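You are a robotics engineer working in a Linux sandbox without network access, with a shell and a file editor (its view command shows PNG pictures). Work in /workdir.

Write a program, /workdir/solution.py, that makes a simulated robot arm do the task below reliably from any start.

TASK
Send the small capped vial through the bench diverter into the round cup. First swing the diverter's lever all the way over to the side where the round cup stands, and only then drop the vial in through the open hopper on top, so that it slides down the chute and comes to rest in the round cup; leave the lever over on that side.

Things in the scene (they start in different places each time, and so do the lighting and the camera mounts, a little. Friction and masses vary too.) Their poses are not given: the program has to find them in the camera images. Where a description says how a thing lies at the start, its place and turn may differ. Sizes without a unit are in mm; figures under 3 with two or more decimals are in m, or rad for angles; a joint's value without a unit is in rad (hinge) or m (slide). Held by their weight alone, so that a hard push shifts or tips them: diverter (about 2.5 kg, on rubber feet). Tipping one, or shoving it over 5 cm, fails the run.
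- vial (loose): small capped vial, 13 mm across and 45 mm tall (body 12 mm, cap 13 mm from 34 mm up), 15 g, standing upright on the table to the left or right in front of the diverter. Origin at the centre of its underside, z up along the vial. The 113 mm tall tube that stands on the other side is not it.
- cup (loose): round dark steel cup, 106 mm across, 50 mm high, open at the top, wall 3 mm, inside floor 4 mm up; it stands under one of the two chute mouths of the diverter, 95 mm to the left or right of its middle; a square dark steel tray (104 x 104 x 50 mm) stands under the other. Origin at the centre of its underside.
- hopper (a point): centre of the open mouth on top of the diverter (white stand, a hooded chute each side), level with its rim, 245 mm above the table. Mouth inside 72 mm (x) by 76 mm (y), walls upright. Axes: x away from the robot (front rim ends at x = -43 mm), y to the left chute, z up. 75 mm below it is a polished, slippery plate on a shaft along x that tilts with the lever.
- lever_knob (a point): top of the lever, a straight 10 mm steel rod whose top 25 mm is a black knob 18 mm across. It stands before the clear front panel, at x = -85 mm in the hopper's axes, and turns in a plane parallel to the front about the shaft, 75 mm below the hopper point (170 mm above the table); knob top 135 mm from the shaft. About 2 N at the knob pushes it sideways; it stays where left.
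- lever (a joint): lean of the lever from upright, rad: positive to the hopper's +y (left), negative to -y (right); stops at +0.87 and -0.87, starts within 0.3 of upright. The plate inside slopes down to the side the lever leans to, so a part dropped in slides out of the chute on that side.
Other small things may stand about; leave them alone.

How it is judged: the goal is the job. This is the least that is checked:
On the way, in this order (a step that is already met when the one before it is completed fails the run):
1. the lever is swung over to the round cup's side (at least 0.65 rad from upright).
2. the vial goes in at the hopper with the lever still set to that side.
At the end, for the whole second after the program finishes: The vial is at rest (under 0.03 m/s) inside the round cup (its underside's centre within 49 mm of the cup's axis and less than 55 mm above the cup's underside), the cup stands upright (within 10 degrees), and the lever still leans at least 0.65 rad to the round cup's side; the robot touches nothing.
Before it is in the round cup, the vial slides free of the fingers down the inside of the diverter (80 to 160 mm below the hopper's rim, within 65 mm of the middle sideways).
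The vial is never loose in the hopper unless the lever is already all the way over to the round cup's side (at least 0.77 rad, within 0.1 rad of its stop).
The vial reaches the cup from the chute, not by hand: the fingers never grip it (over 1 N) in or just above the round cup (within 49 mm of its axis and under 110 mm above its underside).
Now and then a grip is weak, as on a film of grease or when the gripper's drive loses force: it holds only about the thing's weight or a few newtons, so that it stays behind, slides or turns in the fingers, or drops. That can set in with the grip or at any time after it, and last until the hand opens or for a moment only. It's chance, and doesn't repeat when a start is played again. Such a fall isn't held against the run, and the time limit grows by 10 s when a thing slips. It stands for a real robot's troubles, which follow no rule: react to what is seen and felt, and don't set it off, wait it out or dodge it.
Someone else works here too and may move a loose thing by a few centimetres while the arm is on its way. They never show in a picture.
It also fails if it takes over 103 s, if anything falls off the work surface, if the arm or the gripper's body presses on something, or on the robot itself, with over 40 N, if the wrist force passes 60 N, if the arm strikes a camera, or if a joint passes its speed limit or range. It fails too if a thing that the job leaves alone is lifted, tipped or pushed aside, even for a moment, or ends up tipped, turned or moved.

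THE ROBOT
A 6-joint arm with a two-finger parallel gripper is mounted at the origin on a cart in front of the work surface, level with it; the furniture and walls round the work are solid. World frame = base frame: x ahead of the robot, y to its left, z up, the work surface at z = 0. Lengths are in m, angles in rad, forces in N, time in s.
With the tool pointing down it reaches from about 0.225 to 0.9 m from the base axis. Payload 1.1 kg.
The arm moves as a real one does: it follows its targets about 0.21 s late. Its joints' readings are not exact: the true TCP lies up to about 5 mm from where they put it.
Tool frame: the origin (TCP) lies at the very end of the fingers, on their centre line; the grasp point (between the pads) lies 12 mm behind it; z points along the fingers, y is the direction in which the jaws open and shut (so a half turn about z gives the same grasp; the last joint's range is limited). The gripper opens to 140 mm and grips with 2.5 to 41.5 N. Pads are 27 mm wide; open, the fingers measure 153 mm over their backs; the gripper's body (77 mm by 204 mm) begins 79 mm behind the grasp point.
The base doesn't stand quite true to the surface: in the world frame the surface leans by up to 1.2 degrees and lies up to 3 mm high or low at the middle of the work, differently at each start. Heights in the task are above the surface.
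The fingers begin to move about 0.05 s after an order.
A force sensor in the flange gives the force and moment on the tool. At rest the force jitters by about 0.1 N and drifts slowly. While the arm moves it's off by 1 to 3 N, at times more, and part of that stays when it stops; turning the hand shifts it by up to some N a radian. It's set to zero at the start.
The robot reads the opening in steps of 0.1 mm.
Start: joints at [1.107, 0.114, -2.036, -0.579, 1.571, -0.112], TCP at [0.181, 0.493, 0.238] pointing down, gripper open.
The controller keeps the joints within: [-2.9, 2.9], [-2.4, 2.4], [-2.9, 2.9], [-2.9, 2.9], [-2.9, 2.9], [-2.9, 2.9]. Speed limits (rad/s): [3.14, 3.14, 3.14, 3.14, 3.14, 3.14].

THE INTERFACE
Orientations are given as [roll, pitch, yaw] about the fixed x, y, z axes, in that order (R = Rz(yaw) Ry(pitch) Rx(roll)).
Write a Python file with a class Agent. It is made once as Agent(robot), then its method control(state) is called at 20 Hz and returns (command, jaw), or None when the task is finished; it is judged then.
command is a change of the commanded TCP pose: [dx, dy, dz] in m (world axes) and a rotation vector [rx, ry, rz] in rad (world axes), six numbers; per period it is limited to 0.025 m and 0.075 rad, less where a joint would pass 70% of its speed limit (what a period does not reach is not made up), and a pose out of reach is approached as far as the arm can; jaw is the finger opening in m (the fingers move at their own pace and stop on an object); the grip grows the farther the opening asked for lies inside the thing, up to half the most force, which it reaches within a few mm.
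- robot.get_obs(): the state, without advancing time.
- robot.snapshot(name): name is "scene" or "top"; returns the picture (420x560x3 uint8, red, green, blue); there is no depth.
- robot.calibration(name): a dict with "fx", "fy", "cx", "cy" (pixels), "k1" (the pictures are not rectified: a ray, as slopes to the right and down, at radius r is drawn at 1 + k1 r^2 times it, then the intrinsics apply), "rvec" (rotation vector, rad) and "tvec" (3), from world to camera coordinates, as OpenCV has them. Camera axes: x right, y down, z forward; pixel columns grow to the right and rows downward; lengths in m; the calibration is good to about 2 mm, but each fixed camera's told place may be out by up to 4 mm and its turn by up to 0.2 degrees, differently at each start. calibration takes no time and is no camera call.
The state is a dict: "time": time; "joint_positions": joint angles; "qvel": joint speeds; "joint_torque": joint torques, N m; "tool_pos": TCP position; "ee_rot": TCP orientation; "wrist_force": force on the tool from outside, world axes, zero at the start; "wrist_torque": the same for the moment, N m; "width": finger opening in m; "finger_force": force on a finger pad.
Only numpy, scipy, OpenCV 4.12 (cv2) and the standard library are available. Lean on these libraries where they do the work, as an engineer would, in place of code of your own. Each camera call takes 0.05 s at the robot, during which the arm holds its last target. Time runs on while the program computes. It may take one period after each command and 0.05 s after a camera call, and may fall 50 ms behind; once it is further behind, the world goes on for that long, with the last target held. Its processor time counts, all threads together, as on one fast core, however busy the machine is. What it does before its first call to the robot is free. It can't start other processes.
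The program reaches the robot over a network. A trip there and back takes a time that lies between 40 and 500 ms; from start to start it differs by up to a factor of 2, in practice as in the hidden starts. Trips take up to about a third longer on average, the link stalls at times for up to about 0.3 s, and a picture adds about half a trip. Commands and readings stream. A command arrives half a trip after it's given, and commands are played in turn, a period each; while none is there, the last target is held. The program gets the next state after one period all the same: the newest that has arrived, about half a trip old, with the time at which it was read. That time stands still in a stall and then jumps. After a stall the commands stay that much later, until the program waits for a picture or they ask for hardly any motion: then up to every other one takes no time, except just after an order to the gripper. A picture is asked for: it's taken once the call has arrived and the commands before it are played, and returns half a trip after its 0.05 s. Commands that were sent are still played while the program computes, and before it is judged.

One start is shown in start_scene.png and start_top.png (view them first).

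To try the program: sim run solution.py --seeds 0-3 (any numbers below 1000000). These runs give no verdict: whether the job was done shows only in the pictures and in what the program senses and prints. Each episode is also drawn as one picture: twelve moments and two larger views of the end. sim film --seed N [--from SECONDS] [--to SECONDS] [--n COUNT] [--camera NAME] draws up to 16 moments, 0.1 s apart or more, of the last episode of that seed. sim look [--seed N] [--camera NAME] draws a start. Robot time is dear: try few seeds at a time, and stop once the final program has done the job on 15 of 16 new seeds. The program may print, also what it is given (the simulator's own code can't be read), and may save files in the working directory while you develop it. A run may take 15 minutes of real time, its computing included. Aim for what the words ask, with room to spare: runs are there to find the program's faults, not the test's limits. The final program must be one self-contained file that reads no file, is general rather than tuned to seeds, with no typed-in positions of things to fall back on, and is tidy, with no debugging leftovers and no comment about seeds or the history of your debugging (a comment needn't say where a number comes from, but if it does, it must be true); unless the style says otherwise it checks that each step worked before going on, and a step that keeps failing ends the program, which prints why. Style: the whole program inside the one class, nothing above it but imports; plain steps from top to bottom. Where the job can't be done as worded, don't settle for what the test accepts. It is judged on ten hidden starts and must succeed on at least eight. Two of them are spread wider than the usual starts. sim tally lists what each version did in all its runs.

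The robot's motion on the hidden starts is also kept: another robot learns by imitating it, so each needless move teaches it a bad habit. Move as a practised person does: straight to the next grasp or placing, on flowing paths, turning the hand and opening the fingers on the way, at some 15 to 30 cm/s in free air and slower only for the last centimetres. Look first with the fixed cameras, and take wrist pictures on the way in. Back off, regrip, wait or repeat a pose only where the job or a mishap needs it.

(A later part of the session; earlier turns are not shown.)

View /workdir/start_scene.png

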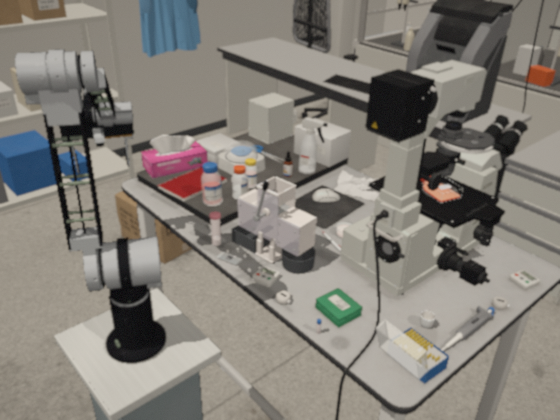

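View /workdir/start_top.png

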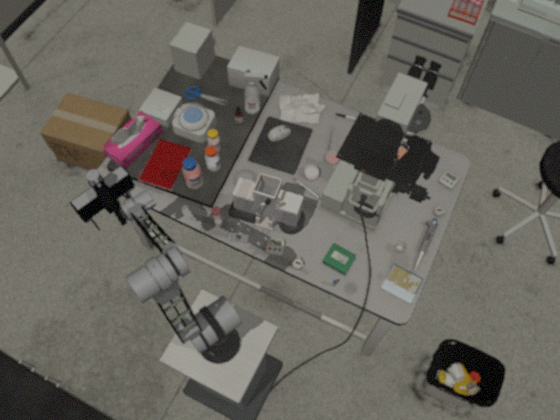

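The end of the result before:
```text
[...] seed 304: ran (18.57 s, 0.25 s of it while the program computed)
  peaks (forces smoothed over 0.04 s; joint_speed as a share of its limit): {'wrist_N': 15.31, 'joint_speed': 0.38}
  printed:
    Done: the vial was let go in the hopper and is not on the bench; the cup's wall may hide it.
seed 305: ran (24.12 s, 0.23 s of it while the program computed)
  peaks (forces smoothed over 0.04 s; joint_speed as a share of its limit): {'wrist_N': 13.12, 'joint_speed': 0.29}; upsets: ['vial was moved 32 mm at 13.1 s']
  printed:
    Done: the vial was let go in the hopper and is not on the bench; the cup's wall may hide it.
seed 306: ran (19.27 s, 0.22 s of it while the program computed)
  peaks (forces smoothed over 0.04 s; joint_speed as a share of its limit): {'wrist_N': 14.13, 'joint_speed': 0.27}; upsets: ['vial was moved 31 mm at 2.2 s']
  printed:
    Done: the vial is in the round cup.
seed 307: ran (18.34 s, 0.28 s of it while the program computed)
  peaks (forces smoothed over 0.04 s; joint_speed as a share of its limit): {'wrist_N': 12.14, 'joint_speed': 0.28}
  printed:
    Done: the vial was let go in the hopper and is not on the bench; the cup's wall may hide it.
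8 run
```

```bash
cd /workdir; sim run solution.py --seeds 308-315 | grep -v drawn; cat > ends.py <<'E'
import cv2,glob,os,sys
t=[]
for s in range(int(sys.argv[1]),int(sys.argv[2])+1):
    b=cv2.imread(min(glob.glob(f'pics/film_*_{s}.png'),key=os.path.getmtime))
    c=cv2.hconcat([cv2.resize(b[y:y+h,x:x+h],(320,320),interpolation=cv2.INTER_CUBIC) for x,y,h in((845,850,130),(240,845,110))])
    c=(255*(c/255)**.7).astype('uint8');cv2.putText(c,str(s),(5,22),0,.8,(0,255,255),2);t.append(c)
t+=[t[0]*0]*(-len(t)%3)
cv2.imwrite(sys.argv[3],cv2.vconcat([cv2.hconcat(t[i:i+3]) for i in range(0,len(t),3)]))
E
python3 ends.py 300 307 z1.png; python3 ends.py 308 315 z2.png; cat solution.py tail.py > dev.py; sim run dev.py --seeds 305
```

View /workdir/z1.png

View /workdir/z2.png

```text
seed 308: ran (20.21 s, 0.27 s of it while the program computed)
  peaks (forces smoothed over 0.04 s; joint_speed as a share of its limit): {'wrist_N': 15.5, 'joint_speed': 0.33}; upsets: ['vial was moved 21 mm at 9.6 s']
  printed:
    Done: the vial was let go in the hopper and is not on the bench; the cup's wall may hide it.
seed 309: ran (18.86 s, 0.28 s of it while the program computed)
  peaks (forces smoothed over 0.04 s; joint_speed as a share of its limit): {'wrist_N': 8.88, 'joint_speed': 0.27}
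  printed:
    Done: the vial was let go in the hopper and is not on the bench; the cup's wall may hide it.
seed 310: ran (17.66 s, 0.23 s of it while the program computed)
  peaks (forces smoothed over 0.04 s; joint_speed as a share of its limit): {'wrist_N': 13.35, 'joint_speed': 0.32}
  printed:
    Done: the vial was let go in the hopper and is not on the bench; the cup's wall may hide it.
seed 311: ran (19.48 s, 0.26 s of it while the program computed)
  peaks (forces smoothed over 0.04 s; joint_speed as a share of its limit): {'wrist_N': 15.52, 'joint_speed': 0.33}
  printed:
    Done: the vial was let go in the hopper and is not on the bench; the cup's wall may hide it.
seed 312: ran (19.88 s, 0.26 s of it while the program computed)
  peaks (forces smoothed over 0.04 s; joint_speed as a share of its limit): {'wrist_N': 11.77, 'joint_speed': 0.29}; upsets: ['vial was moved 31 mm at 10.2 s']
  printed:
    Done: the vial was let go in the hopper and is not on the bench; the cup's wall may hide it.
seed 313: ran (20.32 s, 0.26 s of it while the program computed)
  peaks (forces smoothed over 0.04 s; joint_speed as a share of its limit): {'wrist_N': 12.92, 'joint_speed': 0.28}; upsets: ['vial was moved 16 mm at 9.8 s']
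  printed:
    Done: the vial was let go in the hopper and is not on the bench; the cup's wall may hide it.
seed 314: ran (18.29 s, 0.25 s of it while the program computed)
  peaks (forces smoothed over 0.04 s; joint_speed as a share of its limit): {'wrist_N': 13.46, 'joint_speed': 0.36}; upsets: ['vial was moved 18 mm at 8.9 s']
  printed:
    Done: the vial is in the round cup.
seed 315: ran (16.82 s, 0.29 s of it while the program computed)
  peaks (forces smoothed over 0.04 s; joint_speed as a share of its limit): {'wrist_N': 12.57, 'joint_speed': 0.28}
  printed:
    Done: the vial was let go in the hopper and is not on the bench; the cup's wall may hide it.
8 run
seed 305: ran (28.46 s, 0.29 s of it while the program computed)
  peaks (forces smoothed over 0.04 s; joint_speed as a share of its limit): {'wrist_N': 13.19, 'joint_speed': 0.29}; upsets: ['vial was moved 32 mm at 13.1 s']
  printed:
    logs/r_1799221791386.pkl
    0.00 lever 0.14
    0.00 div [0.541 0.056 0.   ] -0.01 side -1 lever 0.14 vial [ 0.397 -0.319  0.037] [-0.139 -0.377  0.037]
    9.13 lever 0.9
    9.13 stop at 0.793 0.0
    9.13 grasp [ 0.397 -0.319  0.037] None (array([ 0.397, -0.319,  0.025,  0.   ,  0.   ]), 0.013)
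    13.51 grasp [ 0.382 -0.292  0.037] None (array([ 0.382, -0.292,  0.025,  0.   ,  0.   ]), 0.013)
    16.36 grip True 0.0124 20.7
    Done: the vial is in the round cup.
    21.61 end
    25.27 lever 0.89
seed 305 drawn, picture: /workdir/pics/film_100_305.png
1 run
```

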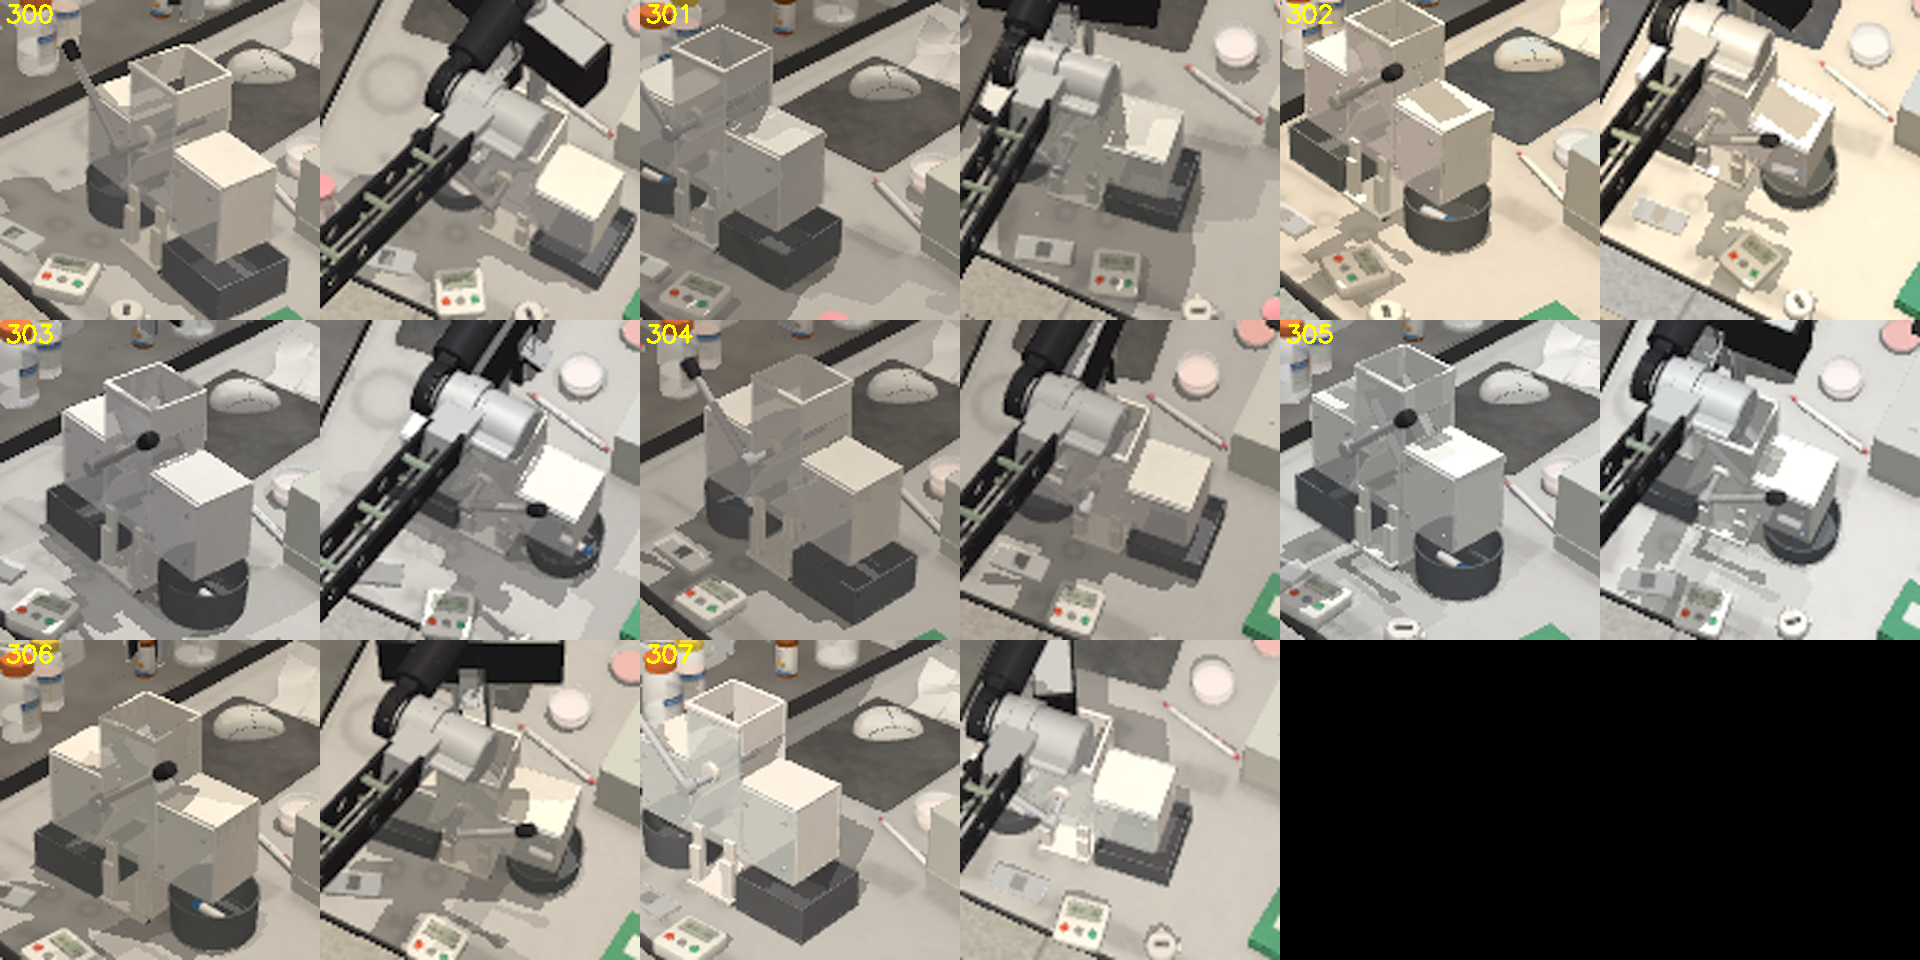

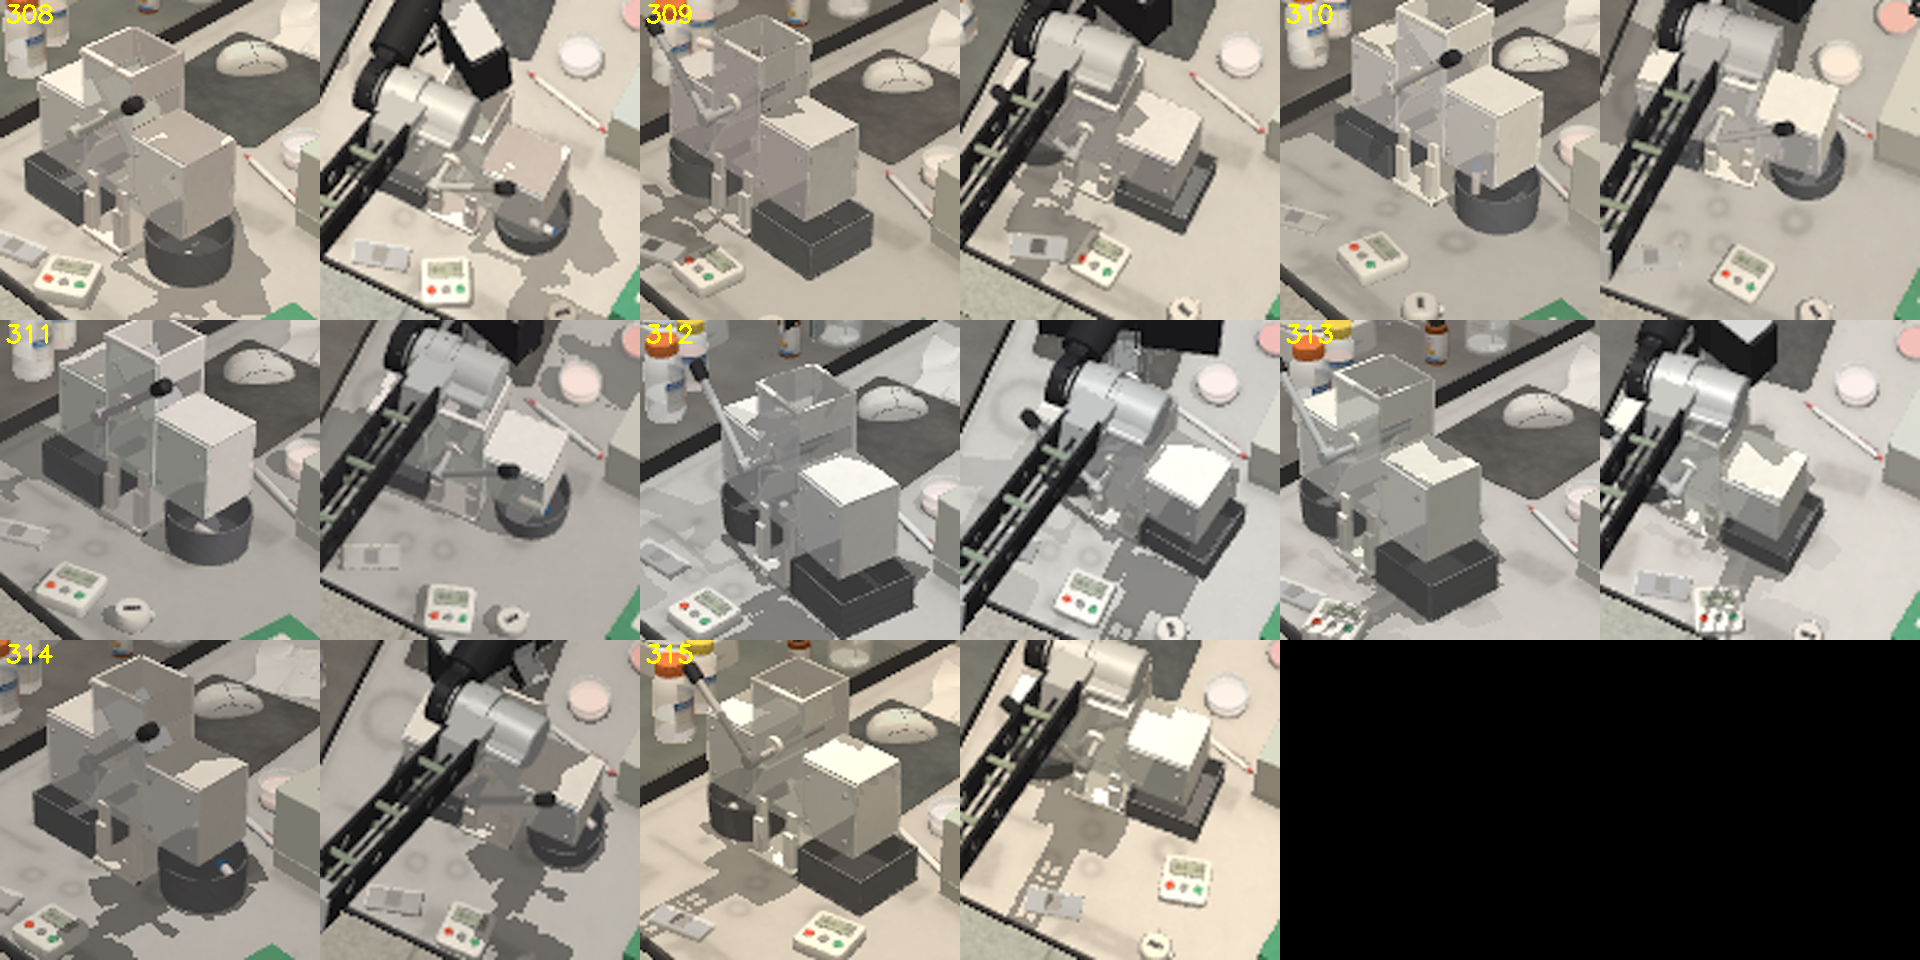

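```bash
cd /workdir && sim tally | tail -40; sim film --help 2>&1 | head -20; sim film --seed 300 --from 16 --n 8 --camera top
```

```bash
cd /workdir && cat solution.py; cat tail.py; cat cups.py
```

```text
versions 1-6: 40 runs
version 7, dev.py: 2 runs, on seeds 7-8; peak wrist force 14 N, highest fall 115 mm, largest shift of a thing to be left alone 0 mm
version 8, dev.py: 6 runs, on seeds 12-17; peak wrist force 20 N, highest fall 128 mm, largest shift of a thing to be left alone 0 mm
version 9, dev.py: 6 runs, on seeds 18-23; peak wrist force 60 N, highest fall 199 mm, largest shift of a thing to be left alone 4 mm
version 10, dev.py: 4 runs, on seeds 19-21,23; peak wrist force 28 N, highest fall 215 mm, largest shift of a thing to be left alone 3 mm
version 11, solution.py: 8 runs, on seeds 100-107; peak wrist force 61 N, highest fall 111 mm, largest shift of a thing to be left alone 0 mm
version 12, dev.py: 2 runs, on seeds 100,106; peak wrist force 61 N, highest fall 116 mm, largest shift of a thing to be left alone 0 mm
version 13, dev.py: 4 runs, on seeds 5,16,100,106; peak wrist force 26 N, highest fall 126 mm, largest shift of a thing to be left alone 0 mm
version 14, dev.py: 1 runs, on seeds 106; peak wrist force 17 N, highest fall 95 mm, largest shift of a thing to be left alone 0 mm
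version 15, solution.py: 8 runs, on seeds 200-207; peak wrist force 66 N, highest fall 123 mm, largest shift of a thing to be left alone 0 mm
version 16, dev.py: 1 runs, on seeds 207; peak wrist force 67 N, highest fall 0 mm, largest shift of a thing to be left alone 0 mm
version 17, solution.py as it stands: 17 runs, on seeds 207,300-315; peak wrist force 16 N, highest fall 148 mm, largest shift of a thing to be left alone 0 mm
version 18, dev.py: 1 runs, on seeds 305; peak wrist force 13 N, highest fall 108 mm, largest shift of a thing to be left alone 0 mm
usage: sim film [-h] [--seed SEED] [--from START] [--to STOP] [--n N]
                [--camera CAMERA]

options:
  -h, --help       show this help message and exit
  --seed SEED
  --from START
  --to STOP
  --n N
  --camera CAMERA
picture: /workdir/pics/part_3_300.png
```

```text
import itertools

import cv2
import numpy as np
from scipy import interpolate, ndimage, optimize
from scipy.spatial.transform import Rotation


class Agent:
    """Swings the diverter's lever to the round cup, then drops the vial into the hopper.

    A hand pose is (x, y, z, yaw, lean): the TCP, the hand's turn about the vertical, and its
    lean about the jaw axis (positive: body back towards the robot). The diverter's frame has
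    the hopper's axes and its origin on the table. The steps are generators of commands.
    """

    CAMERAS = ("scene", "top")
    FAINTEST = {"scene": 0.10, "top": 0.15}  # blueness that stands out from each camera's noise
    PERIOD = 0.05
    SPEED, ACCELERATION = 0.28, 0.7
    TRIES = 4

    # The diverter, in its own frame.
    RIM_Z, HOOD_Z, HOOD_Y, HALF_DEPTH = 0.245, 0.168, 0.130, 0.043
    CUP_Y, CUP_RADIUS, CUP_Z = 0.095, 0.053, 0.050
    SHAFT = np.array([-0.085, 0.0, 0.170])
    LEVER_STOP, LEVER_SET = 0.87, 0.82
    KNOB_RADIUS, PUSH_RADIUS = 0.009, 0.120

    # The vial: the height at which its cap is seen when it stands, and its size.
    CAP_Z, VIAL_RADIUS, VIAL_LENGTH = 0.042, 0.0065, 0.045

    # The hand. The boxes (centre, half size; tool frame) are its body and its side bracket,
    # both drawn out backwards to cover the way in.
    FINGER_THICKNESS, PAD_HALF_WIDTH = 0.0065, 0.0135
    HAND_BOXES = (((0.0, 0.0, -0.201), (0.039, 0.102, 0.110)),
                  ((-0.060, 0.0, -0.160), (0.030, 0.025, 0.100)))
    HOVER, ROOM, FINGER_ROOM = 0.048, 0.025, 0.012

    def __init__(self, robot):
        self.robot = robot
        self.cameras = {name: self.read_camera(name) for name in self.CAMERAS}
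        self.state = robot.get_obs()
        self.start = self.pose = np.r_[self.state["tool_pos"], self.state["ee_rot"][2], 0.0]
        self.jaw = self.state["width"]
        self.steps = self.job()

    def control(self, state):
        self.state = state
        try:
            return next(self.steps, None)
        except RuntimeError as reason:
            print("Giving up:", reason)
            return None

    # ------------------------------------------------------------------ the job

    def job(self):
        self.survey()
        way_out = yield from self.swing_lever()
        for attempt in range(self.TRIES):
            if (yield from self.pick_vial(way_out, just_seen=attempt > 0)) and (yield from self.drop_vial()):
                return
            yield from self.find_vial_again()
            way_out = self.way_up()
        raise RuntimeError(f"the vial did not reach the cup in {self.TRIES} tries")

    def survey(self):
        """Finds the diverter, the cup's side, the lever, the vial and the things round it."""
        for _ in range(self.TRIES):
            self.first = self.look(*self.CAMERAS)
            self.background = {name: 0.0 for name in self.CAMERAS}
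            if not self.find_diverter(self.first):
                continue
            caps = self.find_blue_caps(self.first)
            vials = [cap for cap, width in caps
                     if width < 0.02 and abs(cap[2] - self.CAP_Z) < 0.025 and self.to_local(cap)[0] < 0.03]
            if vials:
                break
        else:
            raise RuntimeError("the diverter and the vial are not both to be seen")
        self.side = self.find_cup_side(self.first)
        self.lever = self.find_lever(self.first)
        # With red and blue swapped, the same search finds the bottles with orange or yellow caps.
        caps += self.find_blue_caps({name: picture[..., ::-1] for name, picture in self.first.items()})
        self.bottles = [(cap, 1.35 * width) for cap, width in caps if width > 0.028 and 0.135 < cap[2] < 0.25]
        self.cap, self.vial_axis = vials[0], None  # a standing vial has no axis in the table's plane
        self.clutter = self.find_clutter(self.first)
        # From here on, whatever else is blue is background.
        for name, picture in self.first.items():
            others = cv2.dilate(self.blueness(picture), np.ones((5, 5), np.uint8)).clip(min=0)
            self.background[name] = cv2.circle(others, np.round(self.project(name, self.cap)).astype(int), 8, 0, -1)

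    def swing_lever(self):
        """Pushes the knob along its arc until the stop is felt. Returns the way on from there."""
        self.jaw = 0.0
        for _ in range(self.TRIES):
            behind = self.fingertip(self.lever) - [0, self.side * 0.028, 0]
            if self.side * (self.to_local(self.pose[:3]) - behind)[1] > 0:
                offsets = [[-0.075, 0.04, 0.005], [-0.045, -0.01, 0], [0, -0.01, 0]]  # round the knob's front
            else:
                offsets = [[-0.03, -0.07, 0.005], [0, -0.02, 0], [0, 0, 0]]
            way_in = behind + np.multiply(offsets, [1, self.side, 1])
            angles = np.r_[np.linspace(min(self.lever, 0.7), 0.74, 7), 0.80, 0.86, 0.92, 1.02]
            speeds = [self.SPEED, self.SPEED, 0.14] + [0.10] * 6 + [0.07, 0.025, 0.012, 0.010, 0.010]
            corners = [self.hand_at(point) for point in (*way_in, *map(self.fingertip, angles))]
            sliding = []
            felt = yield from self.move(corners, speeds, until=lambda: self.feels_stop(sliding))

            here = self.to_local(self.pose[:3])
            way_out = [self.hand_at(here + step) for step in ([-0.005, -self.side * 0.012, 0.018], [-0.08, 0, 0.02])]
            if felt and self.pushed_angle() > 0.79:
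                return way_out
            yield from self.move(way_out + [self.hand_at([-0.16, 0, 0.36])])
            yield from self.hold(0.2)
            self.lever = self.find_lever(self.look(*self.CAMERAS))
            if self.lever > self.LEVER_SET:
                return []
        raise RuntimeError("the lever does not go over to the cup's side")

    def feels_stop(self, sliding):
        """Whether the push has grown well past the sliding forces, which it gathers."""
        force = self.state["finger_force"]
        if force > 0.2:
            sliding.append(force)
        return force > 5 or (len(sliding) > 4 and self.pushed_angle() > 0.7 and force > 1.5 * np.median(sliding))

    def pick_vial(self, way_out, just_seen):
        """Comes in over the vial, looks whether it has moved, and grips it. Returns success.

        If the vial was just seen, it does not matter if the hand then hides it.
        """
        plan = self.plan_grasp()
        if plan is None:
            raise RuntimeError("there is no room for the hand round the vial")
        grasp, width = plan
        offset = self.rotation(grasp).apply(self.pose[:3] - grasp[:3], inverse=True)
        in_line = just_seen and np.linalg.norm(offset[:2]) < 0.03 and np.abs(self.pose - grasp)[3:].max() < 0.2
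        way_in = [] if in_line else way_out + [self.backed_off(grasp, 0.22), self.backed_off(grasp, 0.13)]
        yield from self.move(way_in + [self.backed_off(grasp, self.HOVER)], jaw=self.opening(width))

        before = self.cap
        if not (any(self.follow_cap(name) for name in self.CAMERAS) or just_seen):
            return False
        if self.vial_axis is not None and np.linalg.norm(self.cap - before) > 0.008:
            return False
        if np.linalg.norm(self.cap - before) > 0.005:
            plan = self.plan_grasp(hovering=True)
            if plan is None:
                return False
            grasp, width = plan
            self.jaw = self.opening(width)
        else:
            grasp = grasp + np.r_[self.cap - before, 0, 0]

        way_down = [self.backed_off(grasp, distance) for distance in (self.HOVER - 0.002, self.HOVER - 0.016, 0)]
        if (yield from self.move(way_down, [0.2, 0.12, 0.08], until=lambda: self.state["finger_force"] > 3)):
            return False
        if self.vial_axis is not None:
            yield from self.touch_down()
        yield from self.hold(0.1)
        return (yield from self.grip(width))

    def touch_down(self):
        """Lowers the fingertips on to what the vial lies on, then just clears it.

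        The arm is stiff and its readings are late, so the target stays close under the last reading.
        """
        lowest = self.pose[2] - 0.026
        for _ in range(round(10 / self.PERIOD)):
            height = self.state["tool_pos"][2]
            if self.state["finger_force"] > 0.4 or height < lowest:
                break
            yield self.command(self.at_level(min(self.pose[2], max(self.pose[2] - 0.0005, height - 0.003))))
        yield self.command(self.at_level(self.state["tool_pos"][2] + 0.0005))
        yield from self.hold(1.5, until=lambda: self.state["finger_force"] < 0.2)

    def grip(self, width):
        """Shuts the fingers, afresh if the grip feels weak. Returns whether they hold the vial."""
        def settled():
            return self.empty() or (self.state["finger_force"] > 10 and self.state["width"] < width + 0.01)

        self.jaw = 0.0
        yield from self.hold(1.5, until=settled)
        if not settled():
            self.jaw = width + 0.016
            yield from self.hold(1.0, until=lambda: self.state["width"] > width + 0.012)
            self.jaw = 0.0
            yield from self.hold(1.5, until=settled)
        return not self.empty()

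    def empty(self):
        return self.state["width"] < self.VIAL_RADIUS

    def drop_vial(self):
        """Carries the vial to the hopper, lets go, and looks where it went. Returns success."""
        height = self.RIM_Z + (-0.003 if self.vial_axis is None else 0.012)
        release = self.backed_off(np.r_[self.to_world([0, 0, height + 0.012]), self.pose[3:]], -0.012)
        way = self.way_up() + [release + [0, 0, rise, 0, 0] for rise in (0.095, 0.025, 0)]
        lost = yield from self.move(way, [self.SPEED] * (len(way) - 2) + [0.15, 0.1], until=self.empty)
        if lost and np.linalg.norm(self.state["tool_pos"][:2] - self.origin[:2]) > 0.08:
            return False
        if not lost:
            yield from self.hold(0.15)
            held = self.state["width"]
            self.jaw = held + 0.016
            yield from self.hold(2.0, until=lambda: self.state["width"] > held + 0.005)
            if self.state["width"] < held + 0.005:
                raise RuntimeError("the fingers do not let go of the vial")
        yield from self.move([self.backed_off(self.pose, 0.07)])
        yield from self.hold(0.5)

        rays = [ray for ray, _ in self.blue_spots("scene", self.look("scene")["scene"])]
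        if any(self.in_cup(self.at_height(ray, z)) for ray in rays for z in (0.01, 0.03, self.CUP_Z)):
            print("Done: the vial is in the round cup.")
            return True
        if lost or any(np.linalg.norm(self.at_height(ray, 0) - self.origin) < 0.3 for ray in rays):
            return False
        print("Done: the vial was let go in the hopper and is not on the bench; the cup's wall may hide it.")
        return True

    def find_vial_again(self):
        """After a mishap: looks from just above, then with the arm out of the way."""
        if self.pose[2] < 0.1:
            yield from self.move([self.backed_off(self.pose, 0.14 - self.pose[2])])
        self.jaw = self.opening(2 * self.VIAL_RADIUS)
        for attempt in range(self.TRIES):
            if attempt == 1:
                yield from self.move([*self.way_up(), self.start + [0, 0, 0.08, 0, 0]])
            yield from self.hold(0.5)
            pictures = self.look(*self.CAMERAS)
            caps = [cap for cap, width in self.find_blue_caps(pictures) if width < 0.02 and -0.02 < cap[2] < 0.26]
            if caps:
                break
        else:
            raise RuntimeError("the vial is nowhere to be seen")
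        x, y, z = np.abs(self.to_local(caps[0]))
        if x < self.CUP_RADIUS and y < self.CUP_Y + self.CUP_RADIUS and z < self.HOOD_Z - 0.01:
            raise RuntimeError("the vial is in or under the diverter, out of the hand's reach")
        shift = caps[0] - self.cap
        standing = self.vial_axis is None and abs(shift[2]) < 0.015 and np.linalg.norm(shift) < 0.06
        self.cap = caps[0]
        self.vial_axis = None if standing else self.find_vial_axis(pictures)

    # ------------------------------------------------------------------ planning

    def to_world(self, points):
        return self.placed(points, self.origin, self.heading)

    def to_local(self, points):
        return self.placed(points - self.origin, 0.0, -self.heading)

    @staticmethod
    def placed(points, origin, heading):
        c, s = np.cos(heading), np.sin(heading)
        return np.asarray(points) @ np.array([[c, s, 0], [-s, c, 0], [0, 0, 1]]) + origin

    @staticmethod
    def rotation(pose):
        return Rotation.from_euler("xyz", [np.pi, -pose[4], pose[3]])

    def hand_at(self, local):
        """The upright hand, square to the diverter, at a point of the diverter's frame."""
        return np.r_[self.to_world(local), self.heading, 0.0]

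    def backed_off(self, pose, distance):
        return np.r_[pose[:3] - self.rotation(pose).apply([0, 0, distance]), pose[3:]]

    def at_level(self, z):
        return np.r_[self.pose[:2], z, self.pose[3:]]

    def on_lever(self, angle, radius):
        """Points of the lever's axis when it leans by angle towards the cup."""
        angle, radius = np.broadcast_arrays(angle, radius)
        return self.SHAFT + np.stack([0 * angle, self.side * radius * np.sin(angle), radius * np.cos(angle)], -1)

    def fingertip(self, angle):
        """Where the TCP is when the back of the shut fingers has pushed the knob to angle."""
        behind = [0, -self.side * np.cos(angle), np.sin(angle)]
        contact = self.on_lever(angle, self.PUSH_RADIUS) + self.KNOB_RADIUS * np.array(behind)
        return contact - [0, self.side * self.FINGER_THICKNESS, 0]

    def pushed_angle(self):
        """The lever's lean if the fingers touch the knob where they are now."""
        _, y, z = self.to_local(self.state["tool_pos"]) - self.SHAFT
        return np.arctan2(self.side * y + self.FINGER_THICKNESS, z) + self.KNOB_RADIUS / self.PUSH_RADIUS

    def way_up(self):
        """Corners that draw the hand back along its fingers and up to the front of the hopper.

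        It reaches full height only near the middle, since equipment overhangs the bench's side.
        """
        drawn_back = self.backed_off(self.pose, max(0.19 - self.pose[2], 0))
        x, y, _ = self.to_local(drawn_back[:3])
        side, front = (np.r_[self.to_world([min(x, -0.14), share * y, z]), self.pose[3:]]
                       for share, z in ((1, 0.265), (0.25, 0.33)))
        return [drawn_back, side, front] if self.pose[2] < 0.2 else [front]

    def opening(self, width):
        return width + (0.034 if self.vial_axis is None else 0.028)

    def in_cup(self, point):
        return np.linalg.norm(self.to_local(point)[:2] - [0, self.side * self.CUP_Y]) < self.CUP_RADIUS + 0.005

    @staticmethod
    def on_bench(point, margin=0.0):
        """Whether a point is over the part of the bench that the job takes place on."""
< truncated lines 308-416 >
...  if jaw is not None and tick > times[-1] / 3:
                self.jaw = jaw
            yield self.command(pose)
        return False

    # ------------------------------------------------------------------ cameras

    def read_camera(self, name):
        told = self.robot.calibration(name)
        return {"matrix": np.array([[told["fx"], 0, told["cx"]], [0, told["fy"], told["cy"]], [0, 0, 1]]),
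                "distortion": np.array([told["k1"], 0, 0, 0]),
                "rotation": Rotation.from_rotvec(told["rvec"]).as_matrix(),
                "shift": np.array(told["tvec"], float)}

    def look(self, *names):
        return {name: self.robot.snapshot(name).astype(np.float32) for name in names}

    def project(self, name, points):
        camera = self.cameras[name]
        seen = points @ camera["rotation"].T + camera["shift"]
        slope = seen[..., :2] / seen[..., 2:]
        slope = slope * (1 + camera["distortion"][0] * (slope ** 2).sum(-1, keepdims=True))
        return slope * np.diag(camera["matrix"])[:2] + camera["matrix"][:2, 2]

    def ray(self, name, pixel):
        camera = self.cameras[name]
        slope = cv2.undistortPoints(np.array([[pixel]], float), camera["matrix"], camera["distortion"])
        direction = np.r_[slope.ravel(), 1] @ camera["rotation"]
        return -camera["shift"] @ camera["rotation"], direction / np.linalg.norm(direction)

    @staticmethod
    def at_height(ray, z):
        start, along = ray
        return start + along * (z - start[2]) / along[2]

    def sample(self, name, image, points):
        pixels = self.project(name, points)
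        return ndimage.map_coordinates(image, [pixels[..., 1], pixels[..., 0]], order=1, mode="nearest")

    @staticmethod
    def brightness(picture):
        return np.log(picture.mean(axis=2) + 10)

    # ------------------------------------------------------------------ seeing

    @staticmethod
    def outline(x, y, z, sides, inward=1):
        """Rows of (point, direction to the brighter side) along the sides of a level rectangle."""
        ends = {"f": ((x[0], y[0]), (x[0], y[1]), (1, 0)), "b": ((x[1], y[0]), (x[1], y[1]), (-1, 0)),
                "r": ((x[0], y[0]), (x[1], y[0]), (0, 1)), "l": ((x[0], y[1]), (x[1], y[1]), (0, -1))}
        return np.array([[(*point, z), (inward * normal[0], inward * normal[1], 0)]
                         for a, b, normal in map(ends.get, sides) for point in np.linspace(a, b, 16)[2:-2]])

    def edge_score(self, grey, edges, origin, heading):
        """From -1 to 1: how well the pictures show these edges of a thing at this pose."""
        bright, dark = (self.placed(edges[:, 0] + step * edges[:, 1], origin, heading) for step in (0.003, -0.003))
        steps = [self.sample(name, grey[name], bright) - self.sample(name, grey[name], dark) for name in grey]
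        return np.tanh(np.array(steps) / 0.15).mean(axis=(0, -1))

    def find_diverter(self, pictures):
        """Matches the bright edges of the rim and the hoods: all over the bench, then finely.

        Each camera is then shifted so that both agree on the place. Returns success.
        """
        grey = {name: self.brightness(picture) for name, picture in pictures.items()}
        depth = (-self.HALF_DEPTH, self.HALF_DEPTH)
        edges = np.vstack([self.outline(depth, (-0.045, 0.045), self.RIM_Z, "fblr"),
                           self.outline((-0.035, 0.035), (-0.037, 0.037), self.RIM_Z, "fblr", -1),
                           self.outline(depth, (-self.HOOD_Y, -0.044), self.HOOD_Z, "fbr"),
                           self.outline(depth, (0.06, self.HOOD_Y), self.HOOD_Z, "fl")])
        cell, half = 0.004, 36
        x, y = np.mgrid[0.2:0.92:cell, -0.44:0.48:cell]
        slopes = {}
        for z in (self.RIM_Z, self.HOOD_Z):
            slopes[z] = np.zeros((*x.shape, 2), np.float32)
            for name in grey:
                slope = np.dstack(np.gradient(self.sample(name, grey[name], np.dstack([x, y, 0 * x + z]))))
                slopes[z] += slope / (np.linalg.norm(slope, axis=2, keepdims=True) + 0.05)
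        matches = []
        for heading in np.linspace(-0.6, 0.6, 21):
            match = 0
            for z in slopes:
                turned = self.placed(edges[edges[:, 0, 2] == z], 0.0, heading)[..., :2]
                template = np.zeros((2 * half + 1, 2 * half + 1, 2), np.float32)
                np.add.at(template, tuple(half + np.round(turned[:, 0].T / cell).astype(int)), turned[:, 1])
                match = match + cv2.matchTemplate(slopes[z], template, cv2.TM_CCORR)
            i, j = np.unravel_index(match.argmax(), match.shape)
            matches.append((match[i, j], x[i + half, j + half], y[i + half, j + half], heading))
        rough = np.array(max(matches)[1:])

        fits = {}
        for name in grey:
            view = {name: grey[name]}
            near = np.mgrid[-0.018:0.018:13j, -0.018:0.018:13j, 0:1].reshape(3, -1).T
            start = rough + near[self.edge_score(view, edges, near[:, None] + rough * [1, 1, 0], rough[2]).argmax()]
            fit = optimize.minimize(
                lambda p: -self.edge_score(view, edges, p * [1, 1, 0], p[2]), start,
                method="Nelder-Mead", options={"initial_simplex": start + np.eye(4, 3) * [0.003, 0.003, 0.04],
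                                               "xatol": 3e-4, "fatol": 1e-3})
            fits[name] = fit.x
            if -fit.fun < 0.25:
                return False
        agreed = np.mean(list(fits.values()), axis=0)
        for name, fit in fits.items():
            self.cameras[name]["shift"] += self.cameras[name]["rotation"] @ np.r_[fit[:2] - agreed[:2], 0]
        self.origin, self.heading = np.r_[agreed[:2], 0], agreed[2]
        return True

    def find_cup_side(self, pictures):
        """+1 if the round cup stands on the left, -1 if on the right, by the two dark outlines."""
        grey = {name: self.brightness(picture) for name, picture in pictures.items()}
        roundness = {}
        for side, last, sides in ((1, 215, "f"), (-1, 270, "fr")):
            turn = np.radians(np.linspace(130, last, 25))
            outward = np.c_[np.cos(turn), np.sin(turn), 0 * turn]
            circle = np.stack([self.CUP_RADIUS * outward, outward], axis=1)
            square = self.outline((-0.052, 0.052), (-0.052, 0.052), 0.0, sides, -1)
            near = np.mgrid[-0.008:0.008:9j, -0.008:0.008:9j, 0:1].reshape(3, -1).T
            centres = self.to_world(near[:, None] + [0, side * self.CUP_Y, 0])
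            roundness[side] = sum(self.edge_score({name: grey[name]}, circle, centres, self.heading).max()
                                  - self.edge_score({name: grey[name]}, square, centres, self.heading).max()
                                  for name in grey)
        return max(roundness, key=roundness.get)

    def find_lever(self, pictures):
        """The lever's lean towards the cup, from the dark spot of its knob."""
        angles = np.arange(-0.4, 1.0, 0.01)
        knob = self.to_world(self.on_lever(angles[:, None], [0.116, 0.122, 0.128]))
        disc = cv2.getStructuringElement(cv2.MORPH_ELLIPSE, (11, 11))
        darkness = [self.sample(name, cv2.morphologyEx(self.brightness(picture), cv2.MORPH_BLACKHAT, disc), knob)
                    for name, picture in pictures.items()]
        darkness = ndimage.gaussian_filter1d(np.mean(darkness, axis=(0, 2)), 3)
        return angles[darkness.argmax()]

    def find_clutter(self, pictures):
        """Points round the vial, at fingertip height, that both cameras see dark or coloured."""
        places = np.mgrid[-0.15:0.15:0.004, -0.15:0.15:0.004, 0:1].reshape(3, -1).T + self.cap * [1, 1, 0]
        from_vial = np.linalg.norm(places[:, :2] - self.cap[:2], axis=1)
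        solid = from_vial > 0.018
        for name, picture in pictures.items():
            level = picture.min(axis=2)
            bench = float(np.percentile(self.sample(name, level, places[from_vial < 0.025]), 60))
            # The vial is painted out, and white labels are filled in.
            ends = np.round(self.project(name, self.cap * [[1, 1, 1], [1, 1, 0]])).astype(int)
            level = cv2.line(level, *ends, bench, 6)
            level = cv2.morphologyEx(level, cv2.MORPH_OPEN, cv2.getStructuringElement(cv2.MORPH_ELLIPSE, (13, 13)))
            solid &= self.sample(name, level, places + [0, 0, 0.032]) < 0.72 * bench
        return np.vstack([places[solid] + [0, 0, z] for z in (0.035, 0.05)])

    @staticmethod
    def blueness(picture):
        """How much bluer each pixel is than both grey and its surroundings."""
        picture = cv2.GaussianBlur(picture, (0, 0), 0.8)
        middle = picture[130:330:4, 180:380:4].reshape(-1, 3) + 1
        red, green, blue = cv2.split(picture / np.median(middle / middle.mean(axis=1, keepdims=True), axis=0))
        blue = (blue - (red + green) / 2) / ((red + green + blue) / 3 + 30)
        return blue - cv2.medianBlur(np.clip(200 * blue, 0, 255).astype(np.uint8), 25) / 200

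    def blue_spots(self, name, picture):
        """(ray, angular width) of each blue patch over the bench but the background's, bluest first."""
        blue = self.blueness(picture) - self.background[name]
        peaks = np.argwhere((blue == cv2.dilate(blue, np.ones((7, 7), np.uint8))) & (blue > self.FAINTEST[name]))
        spots = []
        for row, column in sorted(peaks, key=lambda peak: -blue[tuple(peak)]):
            if not self.on_bench(self.at_height(self.ray(name, (column, row)), 0.1), margin=0.15):
                continue
            top, left = max(row - 14, 0), max(column - 14, 0)
            excess = blue[top:row + 15, left:column + 15] / blue[row, column] - 0.55
            labels, _ = ndimage.label(excess > 0)
            weight = excess * (labels == labels[row - top, column - left])
            if weight.max() <= excess[row - top, column - left]:
                down, across = ndimage.center_of_mass(weight)
                width = np.sqrt(np.count_nonzero(weight)) / self.cameras[name]["matrix"][0, 0]
                spots.append((self.ray(name, (left + across, top + down)), width))
        return spots

    def find_blue_caps(self, pictures):
        """(place, width) of the blue things over the bench that both cameras see, bluest first."""
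        caps = []
        spots = [self.blue_spots(name, pictures[name]) for name in self.CAMERAS]
        for ((a, along_a), width_a), ((b, along_b), width_b) in itertools.product(*spots):
            cosine = along_a @ along_b
            ranges = np.linalg.solve([[1, -cosine], [cosine, -1]], [(b - a) @ along_a, (b - a) @ along_b])
            ends = np.array([a + ranges[0] * along_a, b + ranges[1] * along_b])
            gap, place, widths = np.linalg.norm(ends[0] - ends[1]), ends.mean(axis=0), ranges * [width_a, width_b]
            if gap < 0.012 and widths.max() < 2 * widths.min() and self.on_bench(place):
                caps.append((place, widths.mean()))
        return caps

    def follow_cap(self, name):
        """Takes one picture and shifts the vial's place as its cap has shifted. Returns success."""
        for ray, width in self.blue_spots(name, self.look(name)[name]):
            place = self.at_height(ray, self.cap[2])
            if np.linalg.norm(place - self.cap) < 0.07 and width * np.linalg.norm(place - ray[0]) < 0.02:
                self.cap = place
                return True
        return False

    def find_vial_axis(self, pictures):
        """The direction from a lying vial's cap to its foot: a stripe that was not there at first."""
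        angles = np.linspace(-np.pi, np.pi, 72, endpoint=False)
        strip = np.array([[(along, across, 0) for along in np.linspace(0.012, 0.034, 6)]
                          for across in (-0.015, 0, 0.015)])
        points = np.array([self.placed(strip, self.cap, angle) for angle in angles])
        stripe = 0
        for name, picture in pictures.items():
            change = self.brightness(picture) - self.brightness(self.first[name])
            left, centre, right = self.sample(name, change, points).transpose(1, 0, 2)
            stripe = stripe + (centre - np.maximum(left, right)).mean(axis=1)
        return angles[ndimage.gaussian_filter1d(stripe, 1.5, mode="wrap").argmax()]


import pickle, time
Base = Agent
np.set_printoptions(precision=3, suppress=True, linewidth=200)
class Agent(Base):
    def __init__(s, robot):
        s.L=[];s.P=[];s.name='logs/r_%d.pkl'%int(time.time()*1000);s.n=0
        super().__init__(robot);s.cal={n:robot.calibration(n) for n in s.CAMERAS};print(s.name)
    def note(s,*a): print('%.2f'%s.state['time'],*a)
    def dump(s):
        pickle.dump(dict(L=s.L,P=s.P,cal=s.cal,**{k:getattr(s,k,None) for k in('origin','heading','side','cameras','lever')}),open(s.name,'wb'))
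    def look(s,*names):
        r={}
        for n in names:
            r.update(super().look(n));s.P.append((n,r[n].astype(np.uint8),s.robot.get_obs(),s.pose.copy()))
        return r
    def control(s,st):
        s.L.append((st,s.pose.copy(),s.jaw))
        try: c=super().control(st)
        except Exception: s.dump();raise
        if c is None or len(s.L)%40==0: s.dump()
        return c
    def survey(s):
        super().survey();s.note('div',s.origin,round(s.heading,2),'side',s.side,'lever',round(s.lever,2),'vial',s.cap,s.to_local(s.cap))
    def plan_grasp(s,**k):
        g=super().plan_grasp(**k);s.note('grasp',s.cap,s.vial_axis,g);return g
    def find_lever(s,p):
        a=super().find_lever(p)
        if s.L: s.note('lever',round(a,2))
        return a
    def swing_lever(s):
        r=yield from super().swing_lever()
        s.note('stop at',round(s.pushed_angle(),3),round(s.state['finger_force'],2));return r
    def grip(s,w):
        r=yield from super().grip(w)
        s.note('grip',r,round(s.state['width'],4),round(s.state['finger_force'],1));return r
    def find_vial_again(s):
        s.note('again',s.pose)
        yield from super().find_vial_again()
        s.note('found',s.cap,s.vial_axis)
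    def job(s):
        yield from super().job()
        s.note('end')
        yield from s.move([s.start+[0,0,.14,0,0],s.start],.4)
        yield from s.hold(.4)
        p=s.look('scene','top');s.find_lever({'scene':p['scene']})
from v1 import *
import sys
t=[]
for f in sorted(glob.glob('logs/*'))[-int(sys.argv[1]):]:
  d=pickle.load(open(f,'rb'));r=[]
  for (n,im,o,p),f0 in zip(d['P'][-2:],d['P'][:2]):
    uv=proj(d['cal'][n],place(np.array([0,d['side']*.09,.06]),np.r_[d['origin'],d['heading']]))
    df=np.clip(128+5*cv2.GaussianBlur(im.astype(np.float32)-f0[1],(0,0),.8),0,255).astype(np.uint8)
    for x in(im,df): r.append(cv2.resize(cv2.getRectSubPix(x,(70,70) if n=='scene' else (54,54),tuple(uv)),(240,240),interpolation=cv2.INTER_CUBIC))
  r=cv2.hconcat(r);cv2.putText(r,f[-8:-4],(5,20),0,.7,(255,255,0),2);t.append(r)
t+=[t[0]*0]*(-len(t)%2)
cv2.imwrite('z.png',cv2.vconcat([cv2.hconcat(t[i:i+2]) for i in range(0,len(t),2)])[...,::-1])
```

View /workdir/pics/part_3_300.png

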